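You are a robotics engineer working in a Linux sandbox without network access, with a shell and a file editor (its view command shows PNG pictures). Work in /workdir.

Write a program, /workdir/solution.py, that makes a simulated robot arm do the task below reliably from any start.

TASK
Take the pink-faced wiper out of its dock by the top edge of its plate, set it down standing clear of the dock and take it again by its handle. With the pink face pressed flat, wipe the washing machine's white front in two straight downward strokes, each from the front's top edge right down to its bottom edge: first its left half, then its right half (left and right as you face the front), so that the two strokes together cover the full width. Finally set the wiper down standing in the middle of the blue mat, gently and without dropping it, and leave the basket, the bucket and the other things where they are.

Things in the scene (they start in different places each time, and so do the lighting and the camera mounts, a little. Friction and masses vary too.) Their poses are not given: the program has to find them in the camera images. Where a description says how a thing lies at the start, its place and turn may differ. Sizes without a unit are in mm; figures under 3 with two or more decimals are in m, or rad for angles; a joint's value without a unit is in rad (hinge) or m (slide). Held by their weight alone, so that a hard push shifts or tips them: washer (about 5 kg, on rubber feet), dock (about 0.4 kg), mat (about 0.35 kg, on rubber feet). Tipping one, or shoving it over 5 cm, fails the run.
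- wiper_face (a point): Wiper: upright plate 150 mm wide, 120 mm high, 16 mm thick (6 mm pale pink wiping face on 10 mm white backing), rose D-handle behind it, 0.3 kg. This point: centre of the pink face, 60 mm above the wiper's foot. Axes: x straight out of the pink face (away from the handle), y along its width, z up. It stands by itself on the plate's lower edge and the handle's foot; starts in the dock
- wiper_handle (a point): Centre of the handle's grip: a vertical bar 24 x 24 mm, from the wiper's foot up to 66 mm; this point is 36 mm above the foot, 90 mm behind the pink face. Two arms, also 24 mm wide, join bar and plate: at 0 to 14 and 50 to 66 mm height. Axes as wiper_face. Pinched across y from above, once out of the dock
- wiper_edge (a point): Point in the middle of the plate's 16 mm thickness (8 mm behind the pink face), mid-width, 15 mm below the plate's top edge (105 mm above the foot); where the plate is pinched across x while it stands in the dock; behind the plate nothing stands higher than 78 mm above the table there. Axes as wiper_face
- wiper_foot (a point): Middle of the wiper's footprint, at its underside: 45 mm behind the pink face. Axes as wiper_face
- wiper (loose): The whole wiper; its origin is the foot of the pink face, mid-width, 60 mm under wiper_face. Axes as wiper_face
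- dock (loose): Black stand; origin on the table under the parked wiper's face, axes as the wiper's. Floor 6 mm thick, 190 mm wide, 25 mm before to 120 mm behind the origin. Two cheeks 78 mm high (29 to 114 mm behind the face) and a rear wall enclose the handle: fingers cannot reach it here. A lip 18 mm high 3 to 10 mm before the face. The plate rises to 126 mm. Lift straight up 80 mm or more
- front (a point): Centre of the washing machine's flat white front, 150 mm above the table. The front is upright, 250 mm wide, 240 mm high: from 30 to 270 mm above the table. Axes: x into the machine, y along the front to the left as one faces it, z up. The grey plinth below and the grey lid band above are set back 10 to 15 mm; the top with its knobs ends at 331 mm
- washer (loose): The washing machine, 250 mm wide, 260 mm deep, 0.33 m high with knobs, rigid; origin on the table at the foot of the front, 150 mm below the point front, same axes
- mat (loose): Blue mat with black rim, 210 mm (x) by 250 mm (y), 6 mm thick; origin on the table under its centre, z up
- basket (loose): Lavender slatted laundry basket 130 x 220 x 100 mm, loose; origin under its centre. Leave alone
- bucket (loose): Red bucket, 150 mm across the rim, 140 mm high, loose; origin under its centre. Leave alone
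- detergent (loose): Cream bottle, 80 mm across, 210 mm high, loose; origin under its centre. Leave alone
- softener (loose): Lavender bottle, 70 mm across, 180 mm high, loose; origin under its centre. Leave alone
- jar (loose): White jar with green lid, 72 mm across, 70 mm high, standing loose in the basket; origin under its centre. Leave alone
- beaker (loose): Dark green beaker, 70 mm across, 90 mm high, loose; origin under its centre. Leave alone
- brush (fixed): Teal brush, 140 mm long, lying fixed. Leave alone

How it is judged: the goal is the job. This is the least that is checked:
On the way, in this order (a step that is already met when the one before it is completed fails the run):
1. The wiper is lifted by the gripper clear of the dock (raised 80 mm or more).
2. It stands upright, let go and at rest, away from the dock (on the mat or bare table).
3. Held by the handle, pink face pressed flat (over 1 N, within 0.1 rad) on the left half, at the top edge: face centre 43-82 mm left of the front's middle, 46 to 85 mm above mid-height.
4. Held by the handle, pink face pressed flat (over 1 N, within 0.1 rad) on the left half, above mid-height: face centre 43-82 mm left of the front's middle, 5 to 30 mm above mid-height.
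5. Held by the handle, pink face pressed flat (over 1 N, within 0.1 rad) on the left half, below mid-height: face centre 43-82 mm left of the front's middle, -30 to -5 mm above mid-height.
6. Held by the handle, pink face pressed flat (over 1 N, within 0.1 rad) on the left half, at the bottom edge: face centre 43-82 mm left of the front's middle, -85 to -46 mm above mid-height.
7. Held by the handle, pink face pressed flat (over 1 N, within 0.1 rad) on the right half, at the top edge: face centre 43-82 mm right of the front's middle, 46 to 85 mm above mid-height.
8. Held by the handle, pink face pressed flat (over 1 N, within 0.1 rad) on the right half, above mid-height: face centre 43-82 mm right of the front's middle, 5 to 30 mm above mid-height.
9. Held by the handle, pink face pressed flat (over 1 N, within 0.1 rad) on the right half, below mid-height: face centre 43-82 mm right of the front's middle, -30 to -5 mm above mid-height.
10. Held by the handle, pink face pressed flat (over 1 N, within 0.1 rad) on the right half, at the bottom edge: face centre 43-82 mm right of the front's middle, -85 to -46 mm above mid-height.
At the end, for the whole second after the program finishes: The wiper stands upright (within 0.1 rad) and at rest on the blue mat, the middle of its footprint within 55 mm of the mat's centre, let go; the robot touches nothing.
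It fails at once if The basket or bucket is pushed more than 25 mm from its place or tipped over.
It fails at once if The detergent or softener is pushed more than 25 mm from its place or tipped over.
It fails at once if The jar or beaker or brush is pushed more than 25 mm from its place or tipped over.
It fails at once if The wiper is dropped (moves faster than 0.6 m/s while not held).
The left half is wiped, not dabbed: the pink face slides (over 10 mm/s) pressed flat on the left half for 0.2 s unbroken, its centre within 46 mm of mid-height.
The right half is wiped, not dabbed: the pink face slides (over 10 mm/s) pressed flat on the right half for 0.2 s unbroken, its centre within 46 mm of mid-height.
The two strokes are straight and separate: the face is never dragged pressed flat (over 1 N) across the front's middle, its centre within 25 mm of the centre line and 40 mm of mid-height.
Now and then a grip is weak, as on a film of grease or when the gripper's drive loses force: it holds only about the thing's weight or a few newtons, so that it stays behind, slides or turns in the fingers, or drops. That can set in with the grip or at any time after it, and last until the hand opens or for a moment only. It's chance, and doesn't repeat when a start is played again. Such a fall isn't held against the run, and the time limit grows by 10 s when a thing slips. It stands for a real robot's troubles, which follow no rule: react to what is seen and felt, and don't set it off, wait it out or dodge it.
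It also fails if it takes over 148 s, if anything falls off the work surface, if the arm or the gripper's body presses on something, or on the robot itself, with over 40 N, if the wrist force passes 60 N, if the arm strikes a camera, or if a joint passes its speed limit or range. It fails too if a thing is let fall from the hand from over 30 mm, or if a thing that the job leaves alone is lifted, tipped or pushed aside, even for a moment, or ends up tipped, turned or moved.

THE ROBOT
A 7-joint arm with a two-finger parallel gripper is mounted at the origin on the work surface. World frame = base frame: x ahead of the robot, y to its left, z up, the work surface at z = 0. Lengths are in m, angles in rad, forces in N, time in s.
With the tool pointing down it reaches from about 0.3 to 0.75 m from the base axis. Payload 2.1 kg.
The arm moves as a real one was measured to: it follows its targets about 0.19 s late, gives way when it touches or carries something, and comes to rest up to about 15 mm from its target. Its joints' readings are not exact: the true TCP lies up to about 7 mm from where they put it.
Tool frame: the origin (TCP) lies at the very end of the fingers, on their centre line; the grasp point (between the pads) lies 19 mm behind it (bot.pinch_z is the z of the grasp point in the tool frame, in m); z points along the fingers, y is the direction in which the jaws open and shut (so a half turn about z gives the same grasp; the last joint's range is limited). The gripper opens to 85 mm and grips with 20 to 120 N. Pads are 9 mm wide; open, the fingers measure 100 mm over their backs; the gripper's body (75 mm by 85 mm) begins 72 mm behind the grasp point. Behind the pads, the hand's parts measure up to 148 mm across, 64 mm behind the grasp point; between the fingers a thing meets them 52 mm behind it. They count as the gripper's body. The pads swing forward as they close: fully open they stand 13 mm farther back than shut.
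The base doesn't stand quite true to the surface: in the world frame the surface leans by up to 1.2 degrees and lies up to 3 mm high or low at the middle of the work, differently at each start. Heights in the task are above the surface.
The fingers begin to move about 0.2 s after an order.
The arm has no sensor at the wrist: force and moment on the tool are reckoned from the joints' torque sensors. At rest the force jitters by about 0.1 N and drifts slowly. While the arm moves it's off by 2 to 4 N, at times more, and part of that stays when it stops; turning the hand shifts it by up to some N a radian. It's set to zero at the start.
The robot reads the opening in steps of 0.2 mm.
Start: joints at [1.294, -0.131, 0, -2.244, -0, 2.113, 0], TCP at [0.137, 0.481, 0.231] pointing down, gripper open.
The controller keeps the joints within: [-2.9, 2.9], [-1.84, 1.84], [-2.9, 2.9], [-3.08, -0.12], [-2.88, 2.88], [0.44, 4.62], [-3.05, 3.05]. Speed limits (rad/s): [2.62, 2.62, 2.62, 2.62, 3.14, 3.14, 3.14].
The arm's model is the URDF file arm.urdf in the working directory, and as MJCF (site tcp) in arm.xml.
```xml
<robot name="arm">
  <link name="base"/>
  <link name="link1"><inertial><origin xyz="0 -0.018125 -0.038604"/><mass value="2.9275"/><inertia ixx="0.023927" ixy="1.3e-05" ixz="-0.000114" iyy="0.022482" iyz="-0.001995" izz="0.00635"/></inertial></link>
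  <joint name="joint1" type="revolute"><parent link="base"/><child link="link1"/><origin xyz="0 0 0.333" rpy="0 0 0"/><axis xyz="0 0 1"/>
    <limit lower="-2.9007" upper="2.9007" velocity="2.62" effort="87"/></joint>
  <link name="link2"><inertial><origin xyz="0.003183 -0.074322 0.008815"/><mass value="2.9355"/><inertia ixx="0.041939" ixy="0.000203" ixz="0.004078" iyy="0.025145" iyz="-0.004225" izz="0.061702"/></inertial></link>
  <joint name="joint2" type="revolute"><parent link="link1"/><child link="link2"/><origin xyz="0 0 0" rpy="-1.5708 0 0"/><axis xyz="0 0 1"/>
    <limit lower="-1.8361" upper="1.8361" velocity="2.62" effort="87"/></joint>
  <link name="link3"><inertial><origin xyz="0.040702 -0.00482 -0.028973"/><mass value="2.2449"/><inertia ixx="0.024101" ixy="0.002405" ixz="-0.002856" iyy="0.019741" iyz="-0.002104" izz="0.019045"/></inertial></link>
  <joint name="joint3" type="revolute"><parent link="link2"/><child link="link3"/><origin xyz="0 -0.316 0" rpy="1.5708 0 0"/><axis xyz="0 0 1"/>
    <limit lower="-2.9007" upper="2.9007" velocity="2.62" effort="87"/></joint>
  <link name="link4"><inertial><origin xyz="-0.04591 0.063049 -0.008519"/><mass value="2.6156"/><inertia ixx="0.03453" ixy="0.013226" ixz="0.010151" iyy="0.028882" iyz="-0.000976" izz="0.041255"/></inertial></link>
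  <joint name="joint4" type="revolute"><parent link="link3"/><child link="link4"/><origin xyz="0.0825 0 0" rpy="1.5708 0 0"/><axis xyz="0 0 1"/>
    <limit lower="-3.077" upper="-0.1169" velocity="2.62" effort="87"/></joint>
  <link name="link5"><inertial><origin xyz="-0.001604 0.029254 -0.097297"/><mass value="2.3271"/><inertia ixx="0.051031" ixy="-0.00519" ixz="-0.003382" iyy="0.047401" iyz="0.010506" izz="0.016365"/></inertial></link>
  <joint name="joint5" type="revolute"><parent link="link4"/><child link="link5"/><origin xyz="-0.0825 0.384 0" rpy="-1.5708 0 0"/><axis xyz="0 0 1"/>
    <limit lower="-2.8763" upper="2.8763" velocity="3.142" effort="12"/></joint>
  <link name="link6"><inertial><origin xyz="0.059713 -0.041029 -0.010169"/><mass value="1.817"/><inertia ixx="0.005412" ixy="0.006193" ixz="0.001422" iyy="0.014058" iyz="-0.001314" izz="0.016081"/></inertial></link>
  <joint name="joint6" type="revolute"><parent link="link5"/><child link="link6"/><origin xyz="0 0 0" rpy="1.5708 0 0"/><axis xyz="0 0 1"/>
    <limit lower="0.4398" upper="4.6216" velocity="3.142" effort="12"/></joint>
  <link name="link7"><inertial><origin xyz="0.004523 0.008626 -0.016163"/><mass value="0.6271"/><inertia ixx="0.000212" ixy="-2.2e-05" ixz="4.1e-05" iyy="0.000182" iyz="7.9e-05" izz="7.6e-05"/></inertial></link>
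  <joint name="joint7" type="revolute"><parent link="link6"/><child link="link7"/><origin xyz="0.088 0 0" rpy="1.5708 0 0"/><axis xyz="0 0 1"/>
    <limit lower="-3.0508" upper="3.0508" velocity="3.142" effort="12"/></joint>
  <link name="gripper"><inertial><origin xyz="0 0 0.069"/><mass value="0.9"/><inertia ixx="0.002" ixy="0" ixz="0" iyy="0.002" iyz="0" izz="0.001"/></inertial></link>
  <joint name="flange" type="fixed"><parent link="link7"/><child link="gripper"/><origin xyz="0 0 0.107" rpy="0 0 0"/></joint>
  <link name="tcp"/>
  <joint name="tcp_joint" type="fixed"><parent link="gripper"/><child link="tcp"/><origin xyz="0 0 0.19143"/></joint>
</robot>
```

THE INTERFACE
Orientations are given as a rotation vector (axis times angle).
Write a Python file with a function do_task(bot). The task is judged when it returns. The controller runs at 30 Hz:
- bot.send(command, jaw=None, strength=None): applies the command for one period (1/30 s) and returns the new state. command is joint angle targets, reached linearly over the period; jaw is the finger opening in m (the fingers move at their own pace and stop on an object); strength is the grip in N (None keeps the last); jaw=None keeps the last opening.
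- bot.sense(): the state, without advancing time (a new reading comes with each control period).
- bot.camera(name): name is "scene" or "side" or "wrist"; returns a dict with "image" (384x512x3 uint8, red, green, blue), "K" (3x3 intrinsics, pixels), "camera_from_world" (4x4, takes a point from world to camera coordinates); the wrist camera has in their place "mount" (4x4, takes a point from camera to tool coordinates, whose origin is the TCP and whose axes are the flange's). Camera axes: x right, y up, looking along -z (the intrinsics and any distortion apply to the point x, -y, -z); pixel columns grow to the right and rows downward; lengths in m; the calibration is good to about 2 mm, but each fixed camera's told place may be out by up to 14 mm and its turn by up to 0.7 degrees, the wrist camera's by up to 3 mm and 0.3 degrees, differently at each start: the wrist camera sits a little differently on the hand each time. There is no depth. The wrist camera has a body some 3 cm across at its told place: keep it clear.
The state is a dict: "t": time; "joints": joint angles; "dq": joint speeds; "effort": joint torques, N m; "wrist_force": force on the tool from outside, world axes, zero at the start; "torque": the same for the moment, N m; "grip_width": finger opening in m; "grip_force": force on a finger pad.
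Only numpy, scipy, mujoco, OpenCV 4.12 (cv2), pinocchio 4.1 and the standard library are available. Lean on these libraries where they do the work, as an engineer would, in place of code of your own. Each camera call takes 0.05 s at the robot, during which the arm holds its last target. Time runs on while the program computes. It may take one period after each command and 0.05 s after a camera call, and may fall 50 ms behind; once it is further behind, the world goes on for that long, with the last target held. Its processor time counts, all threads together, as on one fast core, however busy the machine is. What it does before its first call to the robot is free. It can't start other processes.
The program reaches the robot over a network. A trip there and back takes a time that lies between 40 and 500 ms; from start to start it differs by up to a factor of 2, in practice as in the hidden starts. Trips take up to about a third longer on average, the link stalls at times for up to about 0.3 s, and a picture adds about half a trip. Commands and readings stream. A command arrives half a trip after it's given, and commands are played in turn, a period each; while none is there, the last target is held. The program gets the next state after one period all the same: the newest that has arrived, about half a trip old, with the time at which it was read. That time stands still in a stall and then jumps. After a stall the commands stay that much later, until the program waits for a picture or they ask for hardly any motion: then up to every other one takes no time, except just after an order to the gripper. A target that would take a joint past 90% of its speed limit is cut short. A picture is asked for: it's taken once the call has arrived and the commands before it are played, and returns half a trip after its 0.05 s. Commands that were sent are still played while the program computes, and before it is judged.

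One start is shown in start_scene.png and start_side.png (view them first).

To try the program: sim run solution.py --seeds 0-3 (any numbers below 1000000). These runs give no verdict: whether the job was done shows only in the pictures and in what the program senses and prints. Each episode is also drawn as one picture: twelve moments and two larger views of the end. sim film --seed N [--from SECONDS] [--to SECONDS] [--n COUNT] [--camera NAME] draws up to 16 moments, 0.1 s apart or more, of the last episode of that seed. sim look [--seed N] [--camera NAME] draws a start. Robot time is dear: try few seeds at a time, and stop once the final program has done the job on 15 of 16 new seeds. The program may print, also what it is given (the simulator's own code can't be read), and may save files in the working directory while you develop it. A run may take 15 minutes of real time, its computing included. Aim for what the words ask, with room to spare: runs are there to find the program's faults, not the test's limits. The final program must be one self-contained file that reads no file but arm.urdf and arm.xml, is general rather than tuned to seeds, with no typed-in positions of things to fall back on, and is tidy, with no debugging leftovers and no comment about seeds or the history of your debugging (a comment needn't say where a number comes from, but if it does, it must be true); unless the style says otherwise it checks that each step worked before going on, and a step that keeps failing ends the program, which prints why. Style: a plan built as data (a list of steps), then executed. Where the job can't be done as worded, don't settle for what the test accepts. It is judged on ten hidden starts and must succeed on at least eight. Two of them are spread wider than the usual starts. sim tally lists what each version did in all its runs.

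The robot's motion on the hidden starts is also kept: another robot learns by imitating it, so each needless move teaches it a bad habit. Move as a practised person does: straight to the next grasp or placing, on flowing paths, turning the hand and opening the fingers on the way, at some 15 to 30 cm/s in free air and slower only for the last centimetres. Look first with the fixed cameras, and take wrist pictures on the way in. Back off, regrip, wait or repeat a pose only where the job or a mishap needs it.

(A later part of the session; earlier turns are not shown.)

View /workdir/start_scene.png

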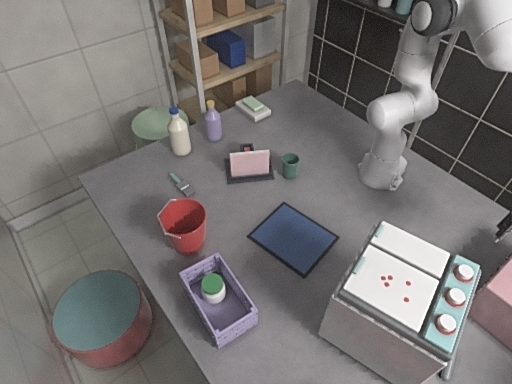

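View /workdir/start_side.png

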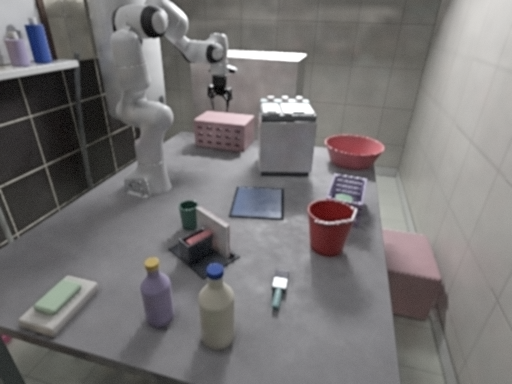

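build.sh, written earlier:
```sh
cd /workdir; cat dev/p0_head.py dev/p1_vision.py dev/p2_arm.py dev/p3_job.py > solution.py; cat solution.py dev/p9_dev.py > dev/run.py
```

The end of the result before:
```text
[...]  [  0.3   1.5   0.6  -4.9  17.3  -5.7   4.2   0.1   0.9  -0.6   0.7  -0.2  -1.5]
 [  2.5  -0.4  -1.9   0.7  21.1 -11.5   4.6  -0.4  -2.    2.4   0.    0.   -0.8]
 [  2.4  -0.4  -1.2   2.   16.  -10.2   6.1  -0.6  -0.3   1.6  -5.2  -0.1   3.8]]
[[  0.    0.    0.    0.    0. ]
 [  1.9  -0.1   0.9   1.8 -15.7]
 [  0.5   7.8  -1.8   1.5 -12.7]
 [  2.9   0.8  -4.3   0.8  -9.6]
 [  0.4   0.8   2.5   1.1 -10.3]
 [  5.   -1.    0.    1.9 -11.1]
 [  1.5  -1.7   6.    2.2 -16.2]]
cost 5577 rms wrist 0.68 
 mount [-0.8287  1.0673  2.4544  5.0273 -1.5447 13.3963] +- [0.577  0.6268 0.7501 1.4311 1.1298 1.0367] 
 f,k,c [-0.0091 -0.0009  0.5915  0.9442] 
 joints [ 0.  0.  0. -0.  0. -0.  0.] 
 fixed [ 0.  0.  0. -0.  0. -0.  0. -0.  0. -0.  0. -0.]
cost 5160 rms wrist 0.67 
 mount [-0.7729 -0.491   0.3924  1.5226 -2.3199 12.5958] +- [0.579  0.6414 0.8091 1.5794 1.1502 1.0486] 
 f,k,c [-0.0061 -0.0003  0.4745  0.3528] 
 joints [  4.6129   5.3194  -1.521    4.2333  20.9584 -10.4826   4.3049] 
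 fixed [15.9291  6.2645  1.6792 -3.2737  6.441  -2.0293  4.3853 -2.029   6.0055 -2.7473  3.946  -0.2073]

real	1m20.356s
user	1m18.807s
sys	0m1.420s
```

```bash
cd /workdir; sed -i '/^e=1e-7/,$d' dev/cal5.py; cat >> dev/cal5.py <<'E'
e=1e-7
x=solve(np.r_[[.002]*3,e,.005,.03,e,e,e,e,[.003,.01,.003,.01,.03,.03,.01],[.004]*12],.002); z=x[NG:].reshape(-1,NR)*1e3; print(z[:,:3].round(1),z[:,12:25].round(1),z[:,25:37].round(1),z[:,37:].round(1),sep='\n')
E
python3 dev/cal5.py ex1 r0_0 r2_0 r3_0 r4_0 r6_0 r9_0
```

```text
cost 5238 rms wrist 0.68 
 mount [-0.7673 -0.6122 -1.2418  0.     -3.5539 12.5146] +- [0.5546 0.5886 0.6888 0.0001 1.0386 1.0329] 
 f,k,c [-0. -0.  0.  0.] 
 joints [  1.5285   8.5819   0.2592   7.6181  23.4171 -13.2837   1.7795] 
 fixed [12.1084  3.8112  2.095  -1.3786  4.4189 -1.4642  3.2051 -2.5028  2.9807 -0.6731  2.4583 -0.1746]
[[ -3.4   9.3 -13.9]
 [  3.5  34.    0.9]
 [  4.9  17.   -6.2]
 [ -1.6   8.4 -16. ]
 [  0.4   2.5  17.5]
 [  3.6  11.6   9.1]
 [ -1.7  -5.2  11.5]]
[[-0.   0.7  1.4 -0.3 -3.1  3.8 -1.1  0.7  1.9  0.8  2.2 -0.  -1.8]
 [ 0.2 -1.2 -1.1  2.1 -0.6  2.7  0.8 -0.2 -0.1  1.4  6.  -1.4  0.8]
 [ 0.2  1.2  0.6  1.7  0.5 -4.2  1.9  0.   1.3 -5.3 -1.1  0.5  1.9]
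 [ 0.2  1.   1.9 -2.4  1.   0.1 -0.5 -0.1 -1.4 -0.8  1.3  1.4 -2.8]
 [-0.9  1.  -0.2 -3.3  0.5  1.  -0.7  0.1 -0.2 -1.5  0.8  0.1 -1.3]
 [ 0.8 -0.7 -1.8  0.7  3.7 -3.1  0.  -0.4 -2.2  2.5  1.  -0.4 -0.5]
 [ 0.1 -1.6 -0.7  1.8 -2.  -0.3 -0.4 -0.5  0.3  2.2 -2.4 -1.   3.8]]
[[  8.8   0.6   6.1   4.6   9.1   1.7   2.9  -7.6   2.4   5.1   3.2   4.5]
 [ -2.6  -5.1  -1.9   7.3  -8.1   5.9   3.4  -4.5  -4.9   4.2  -3.4  -4.2]
 [  9.3  -1.1   7.8 -10.    0.7   0.7  -0.9   3.3   3.7  -7.7  10.8   2. ]
 [  4.9   3.1   8.4   5.4   7.7  -1.8  -2.7  -2.    4.8   4.6   2.5   3.6]
 [  2.    1.6 -12.7   3.1  -1.9   2.    0.1  12.8  -0.2  -4.3  -0.8  -4.1]
 [ -2.9   3.1  -6.   -2.2   4.6  -9.3   1.8  -8.   -6.1   2.2   5.8   1.5]
 [  7.8   6.3   3.1 -11.3  -2.1  -2.6   2.6   0.3   6.9  -5.6 -12.5  -3.8]]
[[  0.    0.    0.    0.    0. ]
 [  3.4   1.7  11.    1.7 -14.1]
 [  0.2   8.7   7.3   1.5 -11.4]
 [  4.    3.4   5.2   0.7  -8.1]
 [  1.8   3.6  11.5   1.   -8.7]
 [  5.8   0.6   8.2   1.8  -9.7]
 [  1.8  -0.7  12.5   2.  -14.9]]
```

```bash
cd /workdir; python3 - <<'E'
s=open('dev/p2_arm.py').read()
s=s.replace('''
FAST, NEAR''','''# What the joints' readings lack, fitted to wrist pictures.
READING_OFFSET = np.array([0.0015, 0.007, 0, 0.006, 0.022, -0.012, 0.002])

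FAST, NEAR''').replace("self.data.qpos[:] = q\n","self.data.qpos[:] = q + READING_OFFSET\n")
open('dev/p2_arm.py','w').write(s)
s=open('dev/p1_vision.py').read()
s=s.replace('''def between(''','''# The wrist camera's usual departure from its told mount, fitted to wrist pictures.
WRIST_CORRECTION = pose([-0.0008, -0.0005, -0.0005], [0, -0.003, 0.0125])


def between(''').replace('''        mount = inverse(shot["camera_from_world"]) if tool is None else tool @ shot["mount"]
        self.pose = np.asarray(mount) @ np.diag([1.0, -1, -1, 1])
''','''        flip = np.diag([1.0, -1, -1, 1])
        if tool is None:
            self.pose = inverse(np.asarray(shot["camera_from_world"])) @ flip
        else:
            self.pose = tool @ shot["mount"] @ flip @ WRIST_CORRECTION
''').replace("np.repeat([0.004, 0.008], 3)","np.repeat([0.003, 0.005], 3)").replace("np.full(12, 0.006)","np.tile(np.repeat([0.009, 0.007], 3), 2)")
open('dev/p1_vision.py','w').write(s)
E
sh dev/build.sh; cat > dev/t4.py <<'E'
from lib import *
ims=[]
for n in ('r0_0','r2_0','r3_0','r4_0','r6_0','r9_0'):
    L=load(n); vs={p[0]:view(p) for p in L['pics'][:2]}; w=World(vs); print(n,w.x[:3],np.array(list(w.quality.values()))); v=view(L['pics'][2]); hand={hand_outline(.058):v.tool}
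    if n=='r0_0':
        th=w.things(w.x); th[WIPER]=th[DOCK]@DOCK_SEAT
        grid([draw(u,seen_from(w.camera(k,u,w.x),th),3,(140,70,480,370),20) for k,u in vs.items()],2,'pics/z2.png')
    b=w[DOCK]; parts={DOCK:np.eye(4),WIPER:DOCK_SEAT}
    T=edge_vote(v,v.pose,parts,b,NEAR_MOVES,hand); q,T2=rigid_fit(v,v.pose,parts,T,np.repeat([.005,.015],3),(3,),hand); print('  vote',difference(T,b),q,difference(T2,b))
    w.look(v,hand,docked=True); print('  ',np.array(list(w.quality.values())),difference(w[DOCK],b),w.x[:3],w.x[24:])
    ims.append(draw(v,seen_from(v.pose,{**hand,MAT:w[MAT],DOCK:w[DOCK],WIPER:w[DOCK]@DOCK_SEAT}),2,(150,20,512,310),20))
grid(ims,3)
E
python3 dev/t4.py
```

View /workdir/pics/z.png

View /workdir/pics/z2.png

```text
r0_0 [0.0006 0.0193 0.0044] [0.7346 0.9177 0.705  0.6265]
  vote [ 0.0094  0.0015  0.009   0.     -0.0002  0.01  ] 0.8365129396151294 [ 0.0088  0.0008  0.0075 -0.0105 -0.0031  0.0108]
   [0.     0.913  0.7955 0.837 ] [ 0.009   0.0012  0.0075 -0.0069 -0.0035  0.0089] [0.0022 0.0149 0.0033] [-0.0014 -0.0011 -0.0042  0.0024  0.0022 -0.0022]
r2_0 [-0.0002  0.0175 -0.0118] [0.6758 0.9134 0.6391 0.6751]
  vote [ 0.0063 -0.0022  0.0015  0.0002  0.0004 -0.02  ] 0.8202554744525548 [ 0.0063 -0.0024  0.001   0.0012  0.0045 -0.0214]
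   [0.     0.5366 0.6364 0.8905] [ 0.0066 -0.0029 -0.0001 -0.0044  0.0007 -0.0187] [-0.0004  0.0155 -0.012 ] [-0.0011  0.0005  0.0005  0.0026 -0.0007 -0.0003]
r3_0 [-0.0007 -0.0001 -0.0169] [0.7588 0.8089 0.8268 0.6584]
  vote [ 0.0027  0.0016 -0.0015  0.     -0.     -0.    ] 0.7595520421607378 [ 0.0031  0.0015 -0.0013  0.0039 -0.0035 -0.0019]
   [0.     0.6207 0.7727 0.8623] [ 0.0033  0.0013 -0.0013  0.0029 -0.0051 -0.0051] [-0.0011  0.0014 -0.0197] [-0.0003  0.0002  0.0006 -0.0014  0.0023  0.0035]
r4_0 [0.0005 0.0019 0.012 ] [0.6155 0.8539 0.8655 0.6324]
  vote [ 0.0065  0.0063  0.0029 -0.     -0.     -0.    ] 0.8720538720538721 [ 0.0073  0.0062  0.0018 -0.0044 -0.0022 -0.0018]
   [0.     0.8333 0.7907 0.9111] [ 0.0073  0.0063  0.0017 -0.002  -0.0017 -0.0021] [0.0009 0.0012 0.011 ] [-0.0013 -0.0012 -0.0012  0.0012  0.0006  0.0006]
r6_0 [0.0005 0.0064 0.0013] [0.686  0.7626 0.7182 0.7474]
  vote [-0.0029 -0.003   0.006  -0.      0.      0.    ] 0.7956875220926123 [-0.0029 -0.0025  0.0048  0.0023  0.0054  0.0028]
   [0.     0.5082 0.5714 0.9058] [-0.0027 -0.0028  0.0034 -0.0004  0.0042  0.0025] [0.0015 0.0052 0.0037] [ 0.0001  0.0004 -0.0023 -0.0007 -0.0018  0.0019]
r9_0 [-0.0006  0.0032  0.0127] [0.7092 0.8625 0.5369 0.6896]
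  vote [ 0.0102 -0.0036  0.0044  0.0001 -0.      0.01  ] 0.7092439256142256 [ 0.0107 -0.0038  0.0035 -0.0023  0.0026  0.0121]
   [0.     0.625  0.6604 0.7626] [ 0.0115 -0.004   0.0018 -0.0048 -0.0017  0.0093] [-0.0003  0.0005  0.0115] [-0.0019  0.0002 -0.0008  0.0023  0.0006  0.0003]
```

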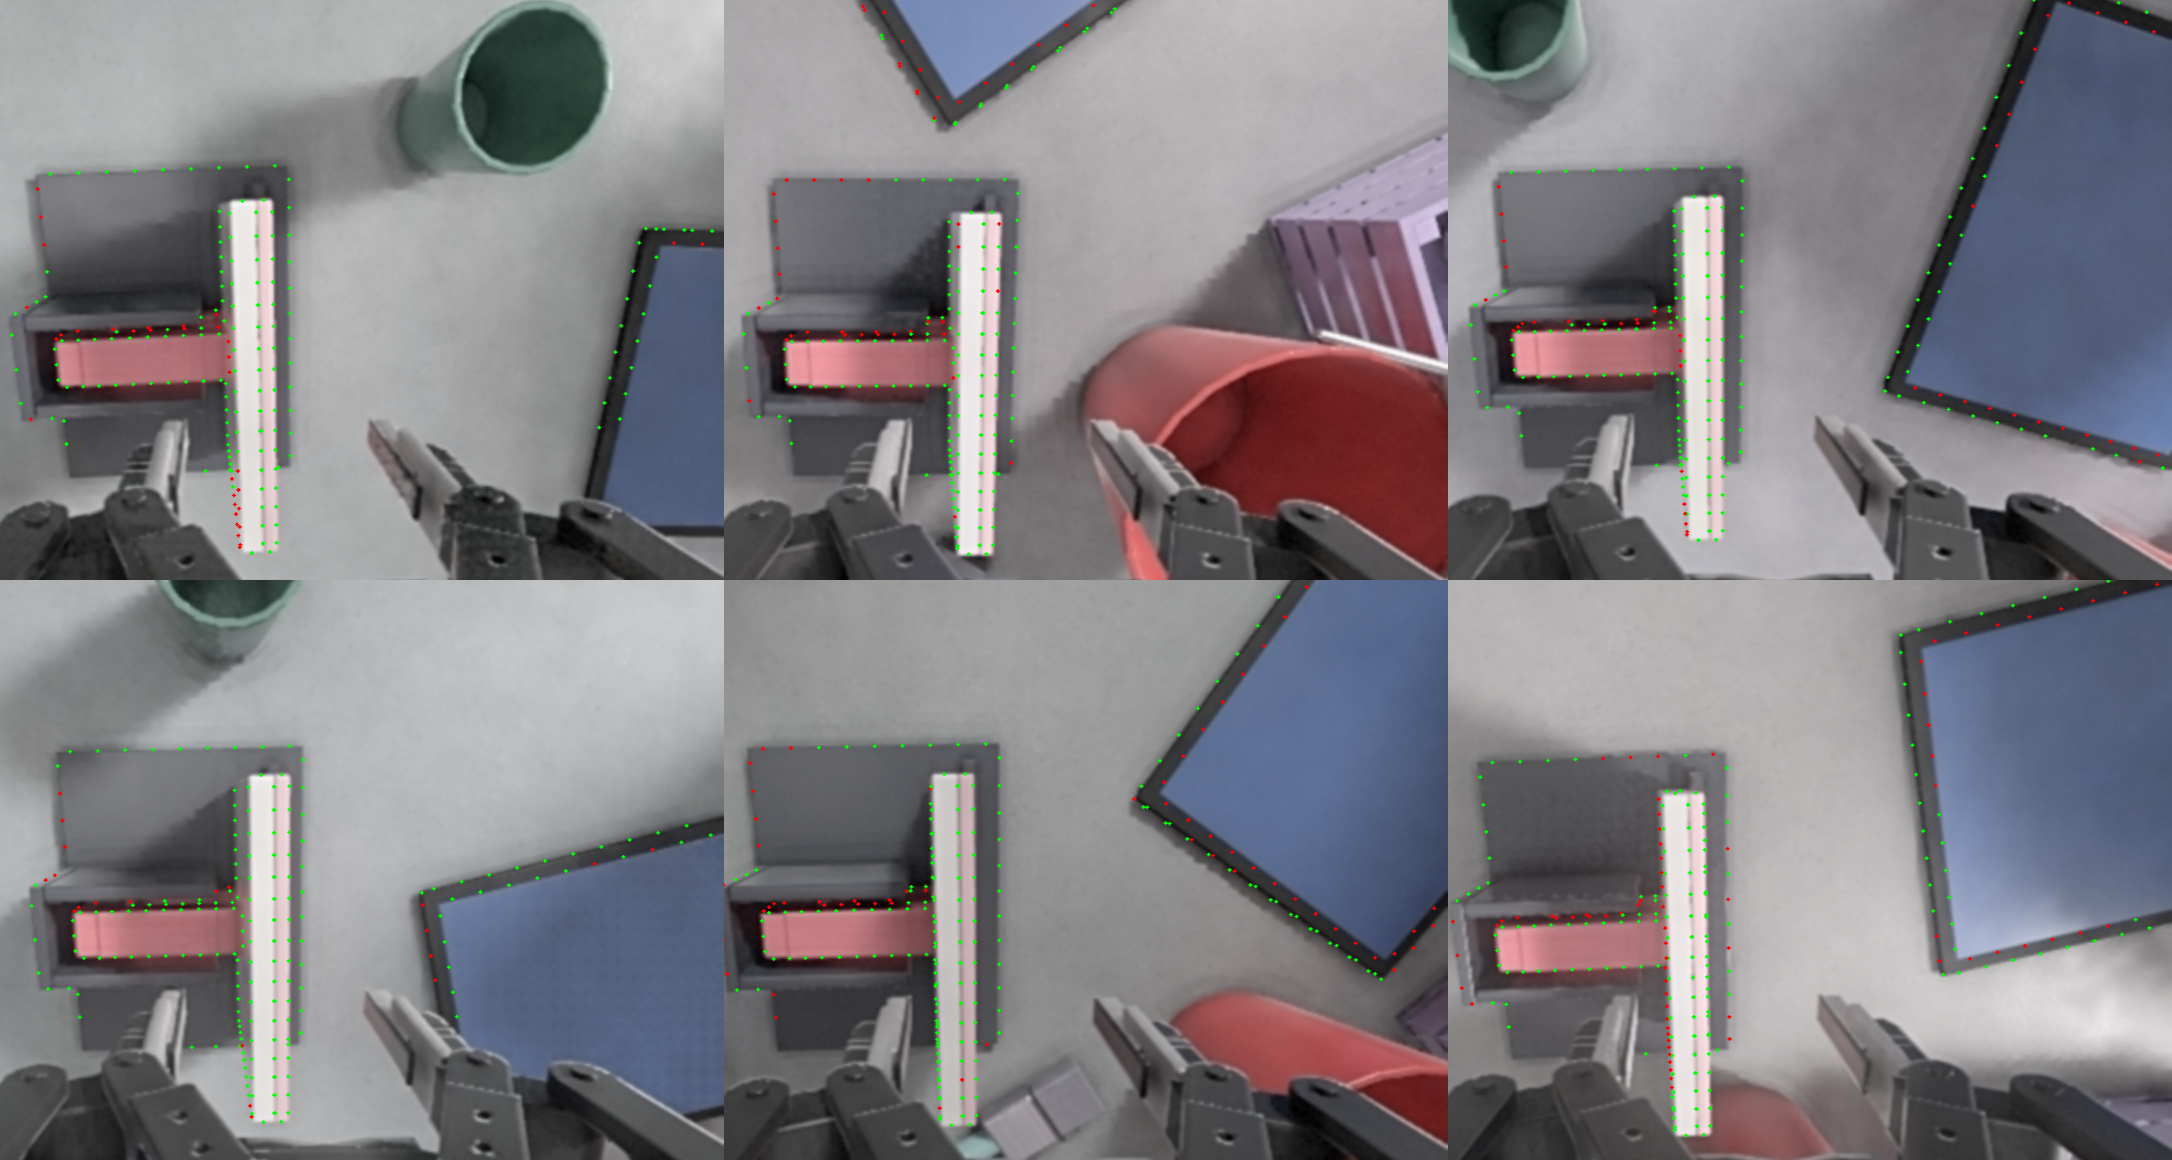

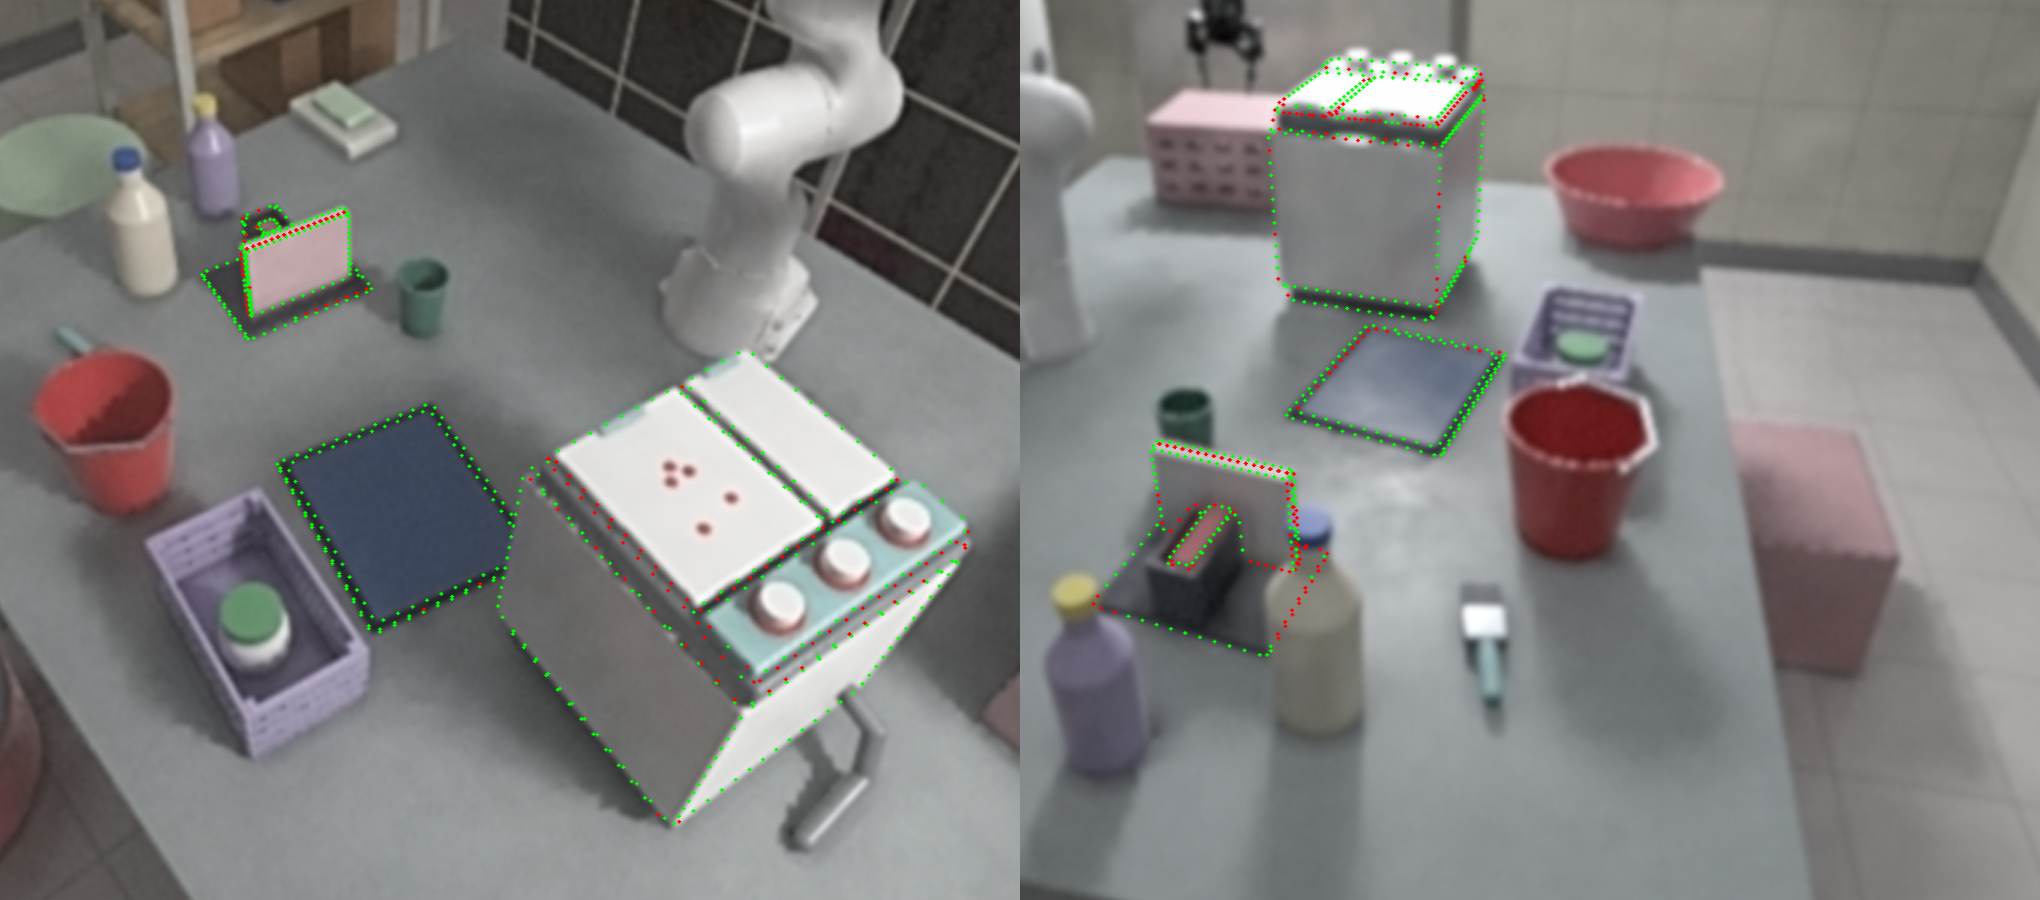

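```bash
cd /workdir; cat > dev/cal6.py <<'E'
from lib import *
log,pics=load('ex1'); OB={WASHER:[],MAT:[],DOCK:[]}
def add(v,cam,th,oth,wt,vote):
    for b in OB:
        if b not in th: continue
        o={**{k:T for k,T in th.items() if k is not b},**oth}; P=th[b]
        if vote: P=edge_vote(v,cam,{b:np.eye(4)},P,NEAR_MOVES,o)
        if len(Edges(v,b,seen_from(cam,{**o,b:P}),2).points)>20: OB[b].append([v,cam,P,o,wt])
for s in range(12):
    d=load(f's{s}'); views={n:View(d[n]) for n in('scene','side')}; w=World(views); th=w.things(w.x)
    for n,v in views.items(): add(v,w.camera(n,v,w.x),th,{WIPER:th[DOCK]@DOCK_SEAT},1 if n=='scene' else .3,False)
    if s==3: W3=th
for i in (2,3,4,5,6,7):
    v=view(pics[i]); add(v,v.pose,W3,{hand_outline(.085):v.tool,WIPER:W3[DOCK]@DOCK_SEAT},6,True)
for B_,ties,fixed in ((WASHER,[(17,22),(17,28),(17,34),(23,29)],[0,1,2,3,4,5,10,11,16]),(MAT,[],[0,1,2,3,4,5,10,11])):
  obs=OB[B_]; nb=len(B_.lo); N=6*nb
  B=np.stack([B_.lo,B_.hi],-1).reshape(nb,6)*1000; paints=B_.paint; B0=B.copy()
  for it in range(8):
    body=Body(np.c_[paints,B],step=18); H=np.eye(N)/3**2; H[fixed,fixed]=1e6
    for a,b in ties: H[np.ix_([a,b],[a,b])]+=1e5*np.array([[1,-1],[-1,1]])
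    g=H@(B0-B).ravel(); qs=[]
    for o in obs:
        v,cam,P,oth,wt=o
        q,P=rigid_fit(v,cam,{body:np.eye(4)},P,np.repeat([.01,.005],3),(3,2),oth); o[2]=P; qs.append(q)
        pl=seen_from(cam,{**oth,body:P}); e=Edges(v,body,pl,2.5); off,f=e.nearest()
        Jp=np.stack([e.moved(pl[body]@pose(1e-5*k[:3],1e-5*k[3:]))/1e-5 for k in np.eye(6)],1); Jb=np.zeros((len(off),N))
        for b in range(nb):
            on=np.stack([np.abs(e.points-body.lo[b])<1e-9,np.abs(e.points-body.hi[b])<1e-9],-1); m=(on.sum((1,2))==2)&((e.points>body.lo[b]-1e-9)&(e.points<body.hi[b]+1e-9)).all(1)
            for k in range(6): Jb[:,b*6+k]=m*on[:,k//2,k%2]*Jp[:,k//2]/1000
        W=f*wt/(1+(off/1.2)**2)**2
        A=Jp.T@(W[:,None]*Jp)+np.eye(6)*1e4; C=Jb.T@(W[:,None]*Jp)
        H+=Jb.T@(W[:,None]*Jb)-C@np.linalg.solve(A,C.T); g+=Jb.T@(W*off)-C@np.linalg.solve(A,Jp.T@(W*off))
    B=(B+np.linalg.solve(H,g).reshape(nb,6)).round(1); print(np.mean(qs[:24:2]).round(2),np.mean(qs[1:24:2]).round(2),np.array(qs[24:]).round(2))
  print(B)
  if B_ is WASHER: grid([draw(v,seen_from(cam,{**oth,body:P}),4,(270,170,512,384),24) for v,cam,P,oth,wt in obs[0:8:2]],2)
E
python3 dev/cal6.py
```

View /workdir/pics/z.png

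```text
0.75 0.67 [0.82 0.69 0.71 0.7  0.89]
0.78 0.68 [0.84 0.73 0.73 0.72 0.92]
0.79 0.68 [0.86 0.72 0.73 0.72 0.92]
0.8 0.68 [0.84 0.71 0.73 0.72 0.92]
0.8 0.69 [0.85 0.72 0.78 0.74 0.95]
0.8 0.68 [0.85 0.7  0.76 0.74 0.95]
0.8 0.68 [0.86 0.69 0.78 0.74 0.95]
0.8 0.68 [0.85 0.71 0.8  0.74 0.95]
[[  -0.   260.  -125.   125.    30.   270. ]
 [  10.5  250.  -112.5  114.5    0.    30. ]
 [  15.4  259.6 -123.9  121.7  270.   298.2]
 [  15.5  187.5   36.8  114.9  298.2  308.4]
 [  15.7  187.3 -113.9   26.   298.2  308.4]
 [ 197.   252.6 -121.4  118.9  298.2  311.4]]
0.97 0.79 [0.97 1.   0.91 0.92 0.69 0.84]
0.97 0.86 [0.97 1.   1.   0.94 0.92 1.  ]
0.98 0.87 [0.97 1.   1.   0.95 0.92 1.  ]
0.98 0.87 [0.97 1.   1.   0.97 0.92 1.  ]
0.98 0.87 [0.97 1.   1.   0.95 0.92 1.  ]
0.98 0.87 [0.97 1.   1.   0.95 0.92 1.  ]
0.98 0.88 [0.97 1.   1.   0.95 0.92 1.  ]
0.98 0.88 [0.97 1.   1.   0.95 0.92 1.  ]
[[-105.   105.  -125.   125.     0.     5.8]
 [ -95.2   95.8 -115.2  115.6    1.     6. ]]
```

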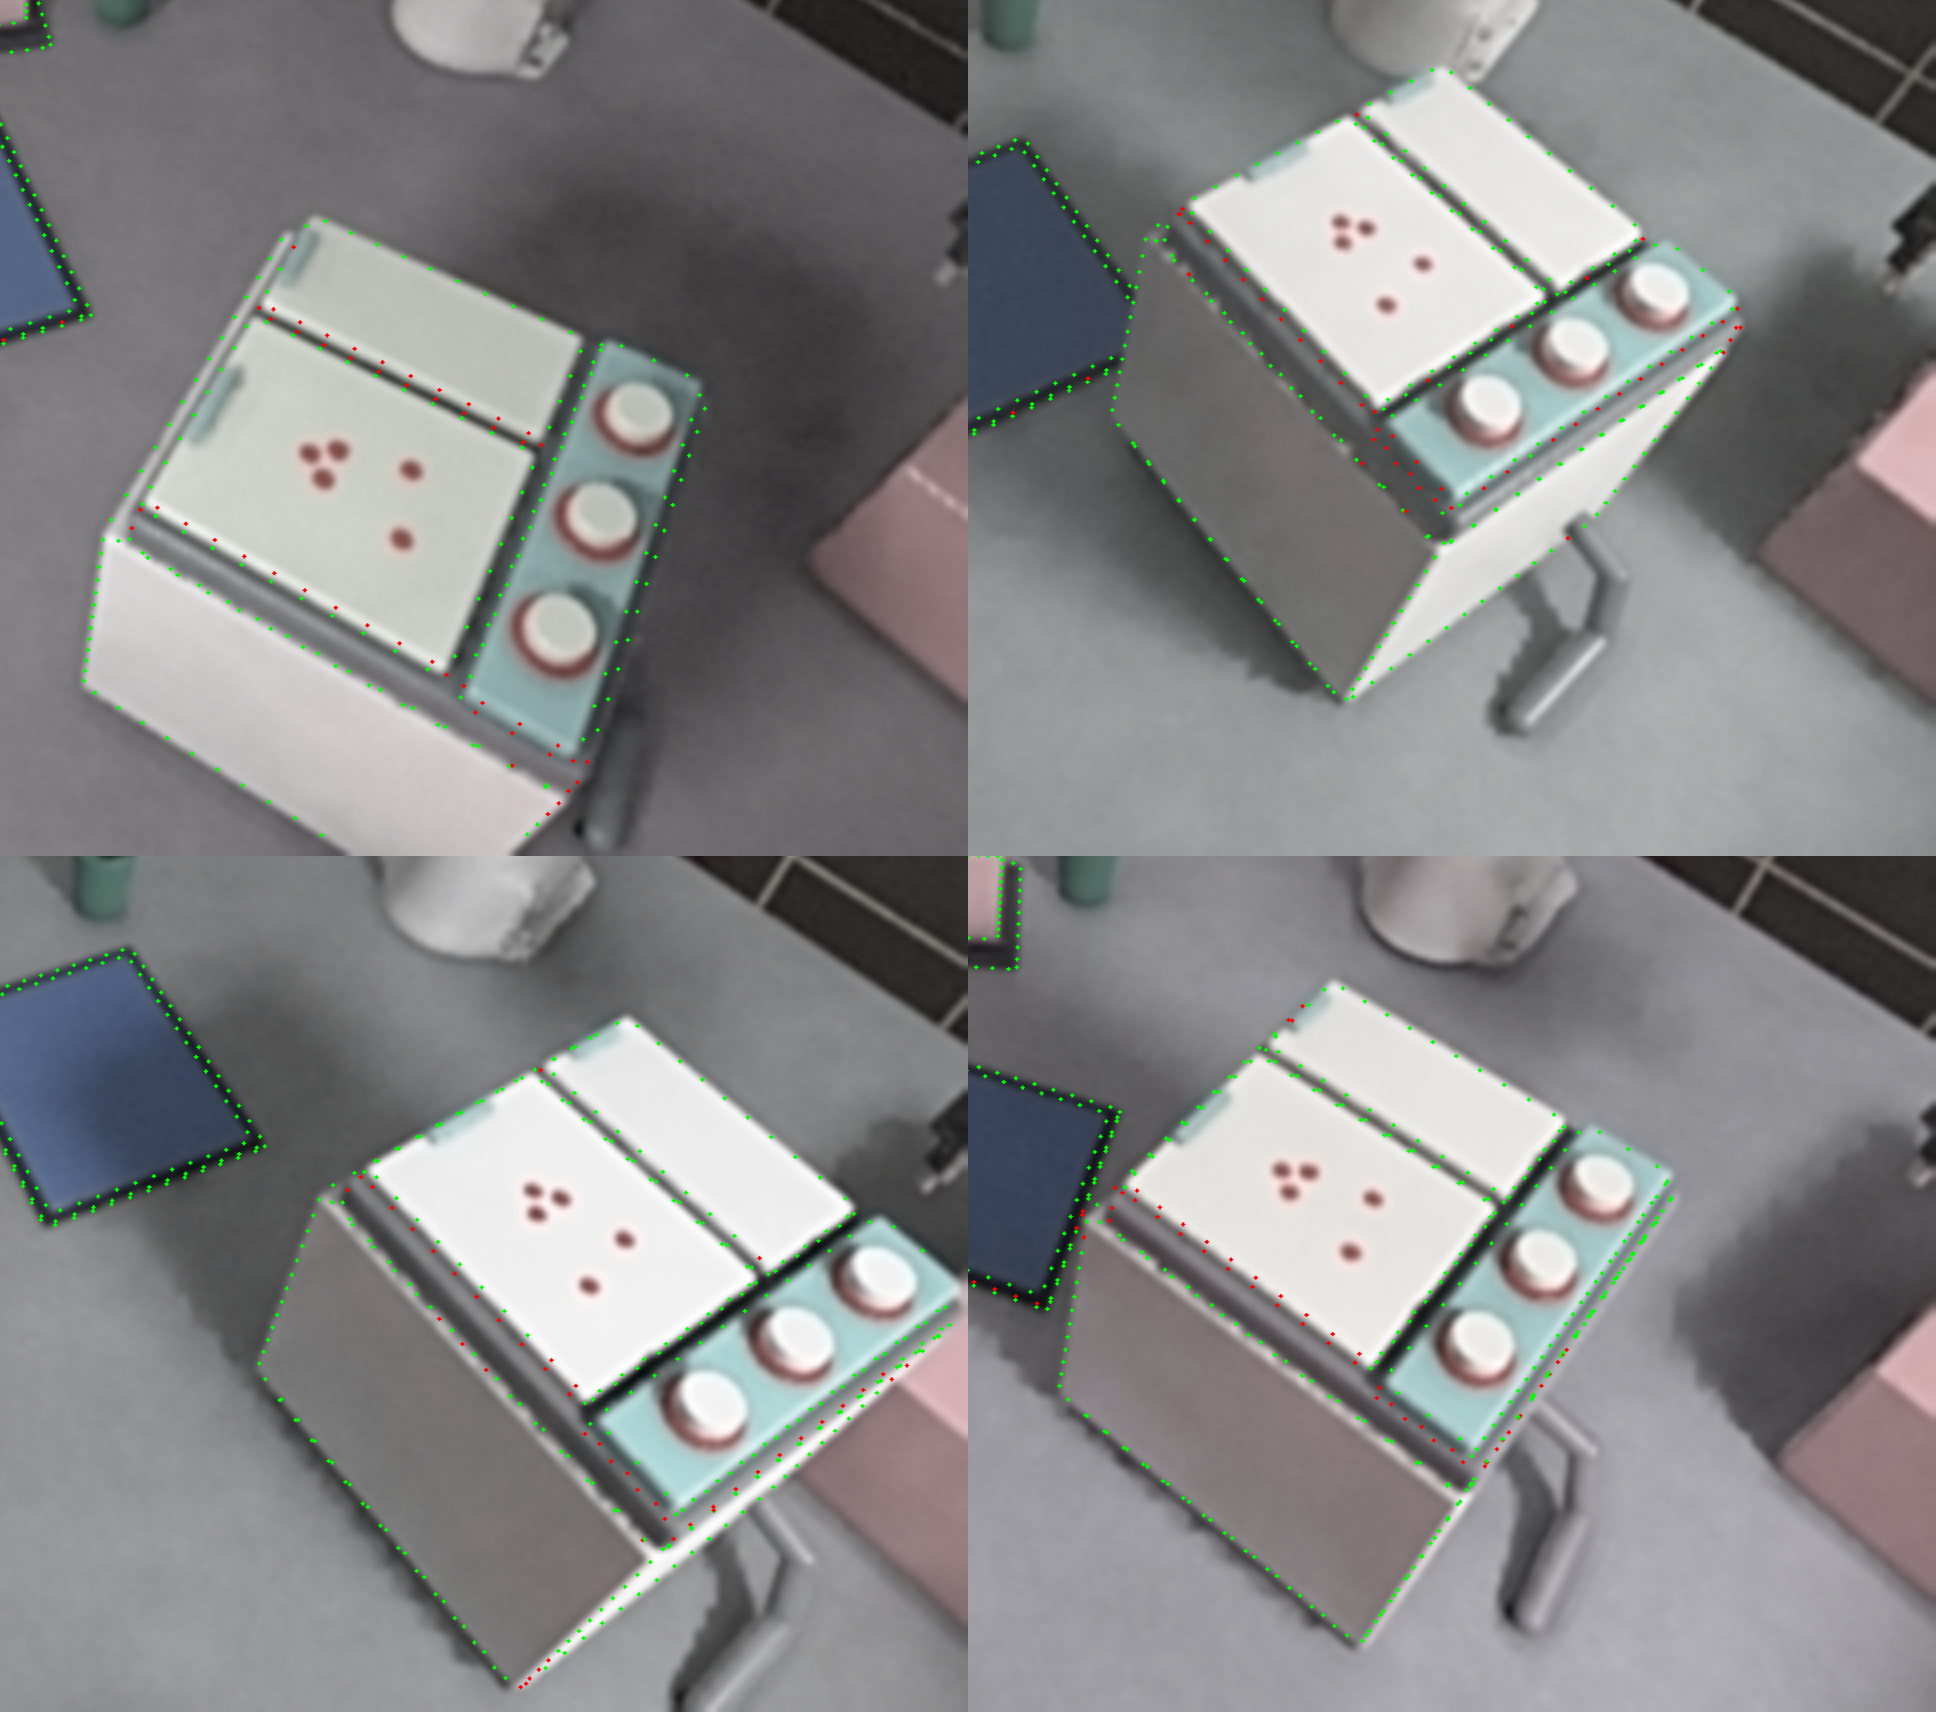

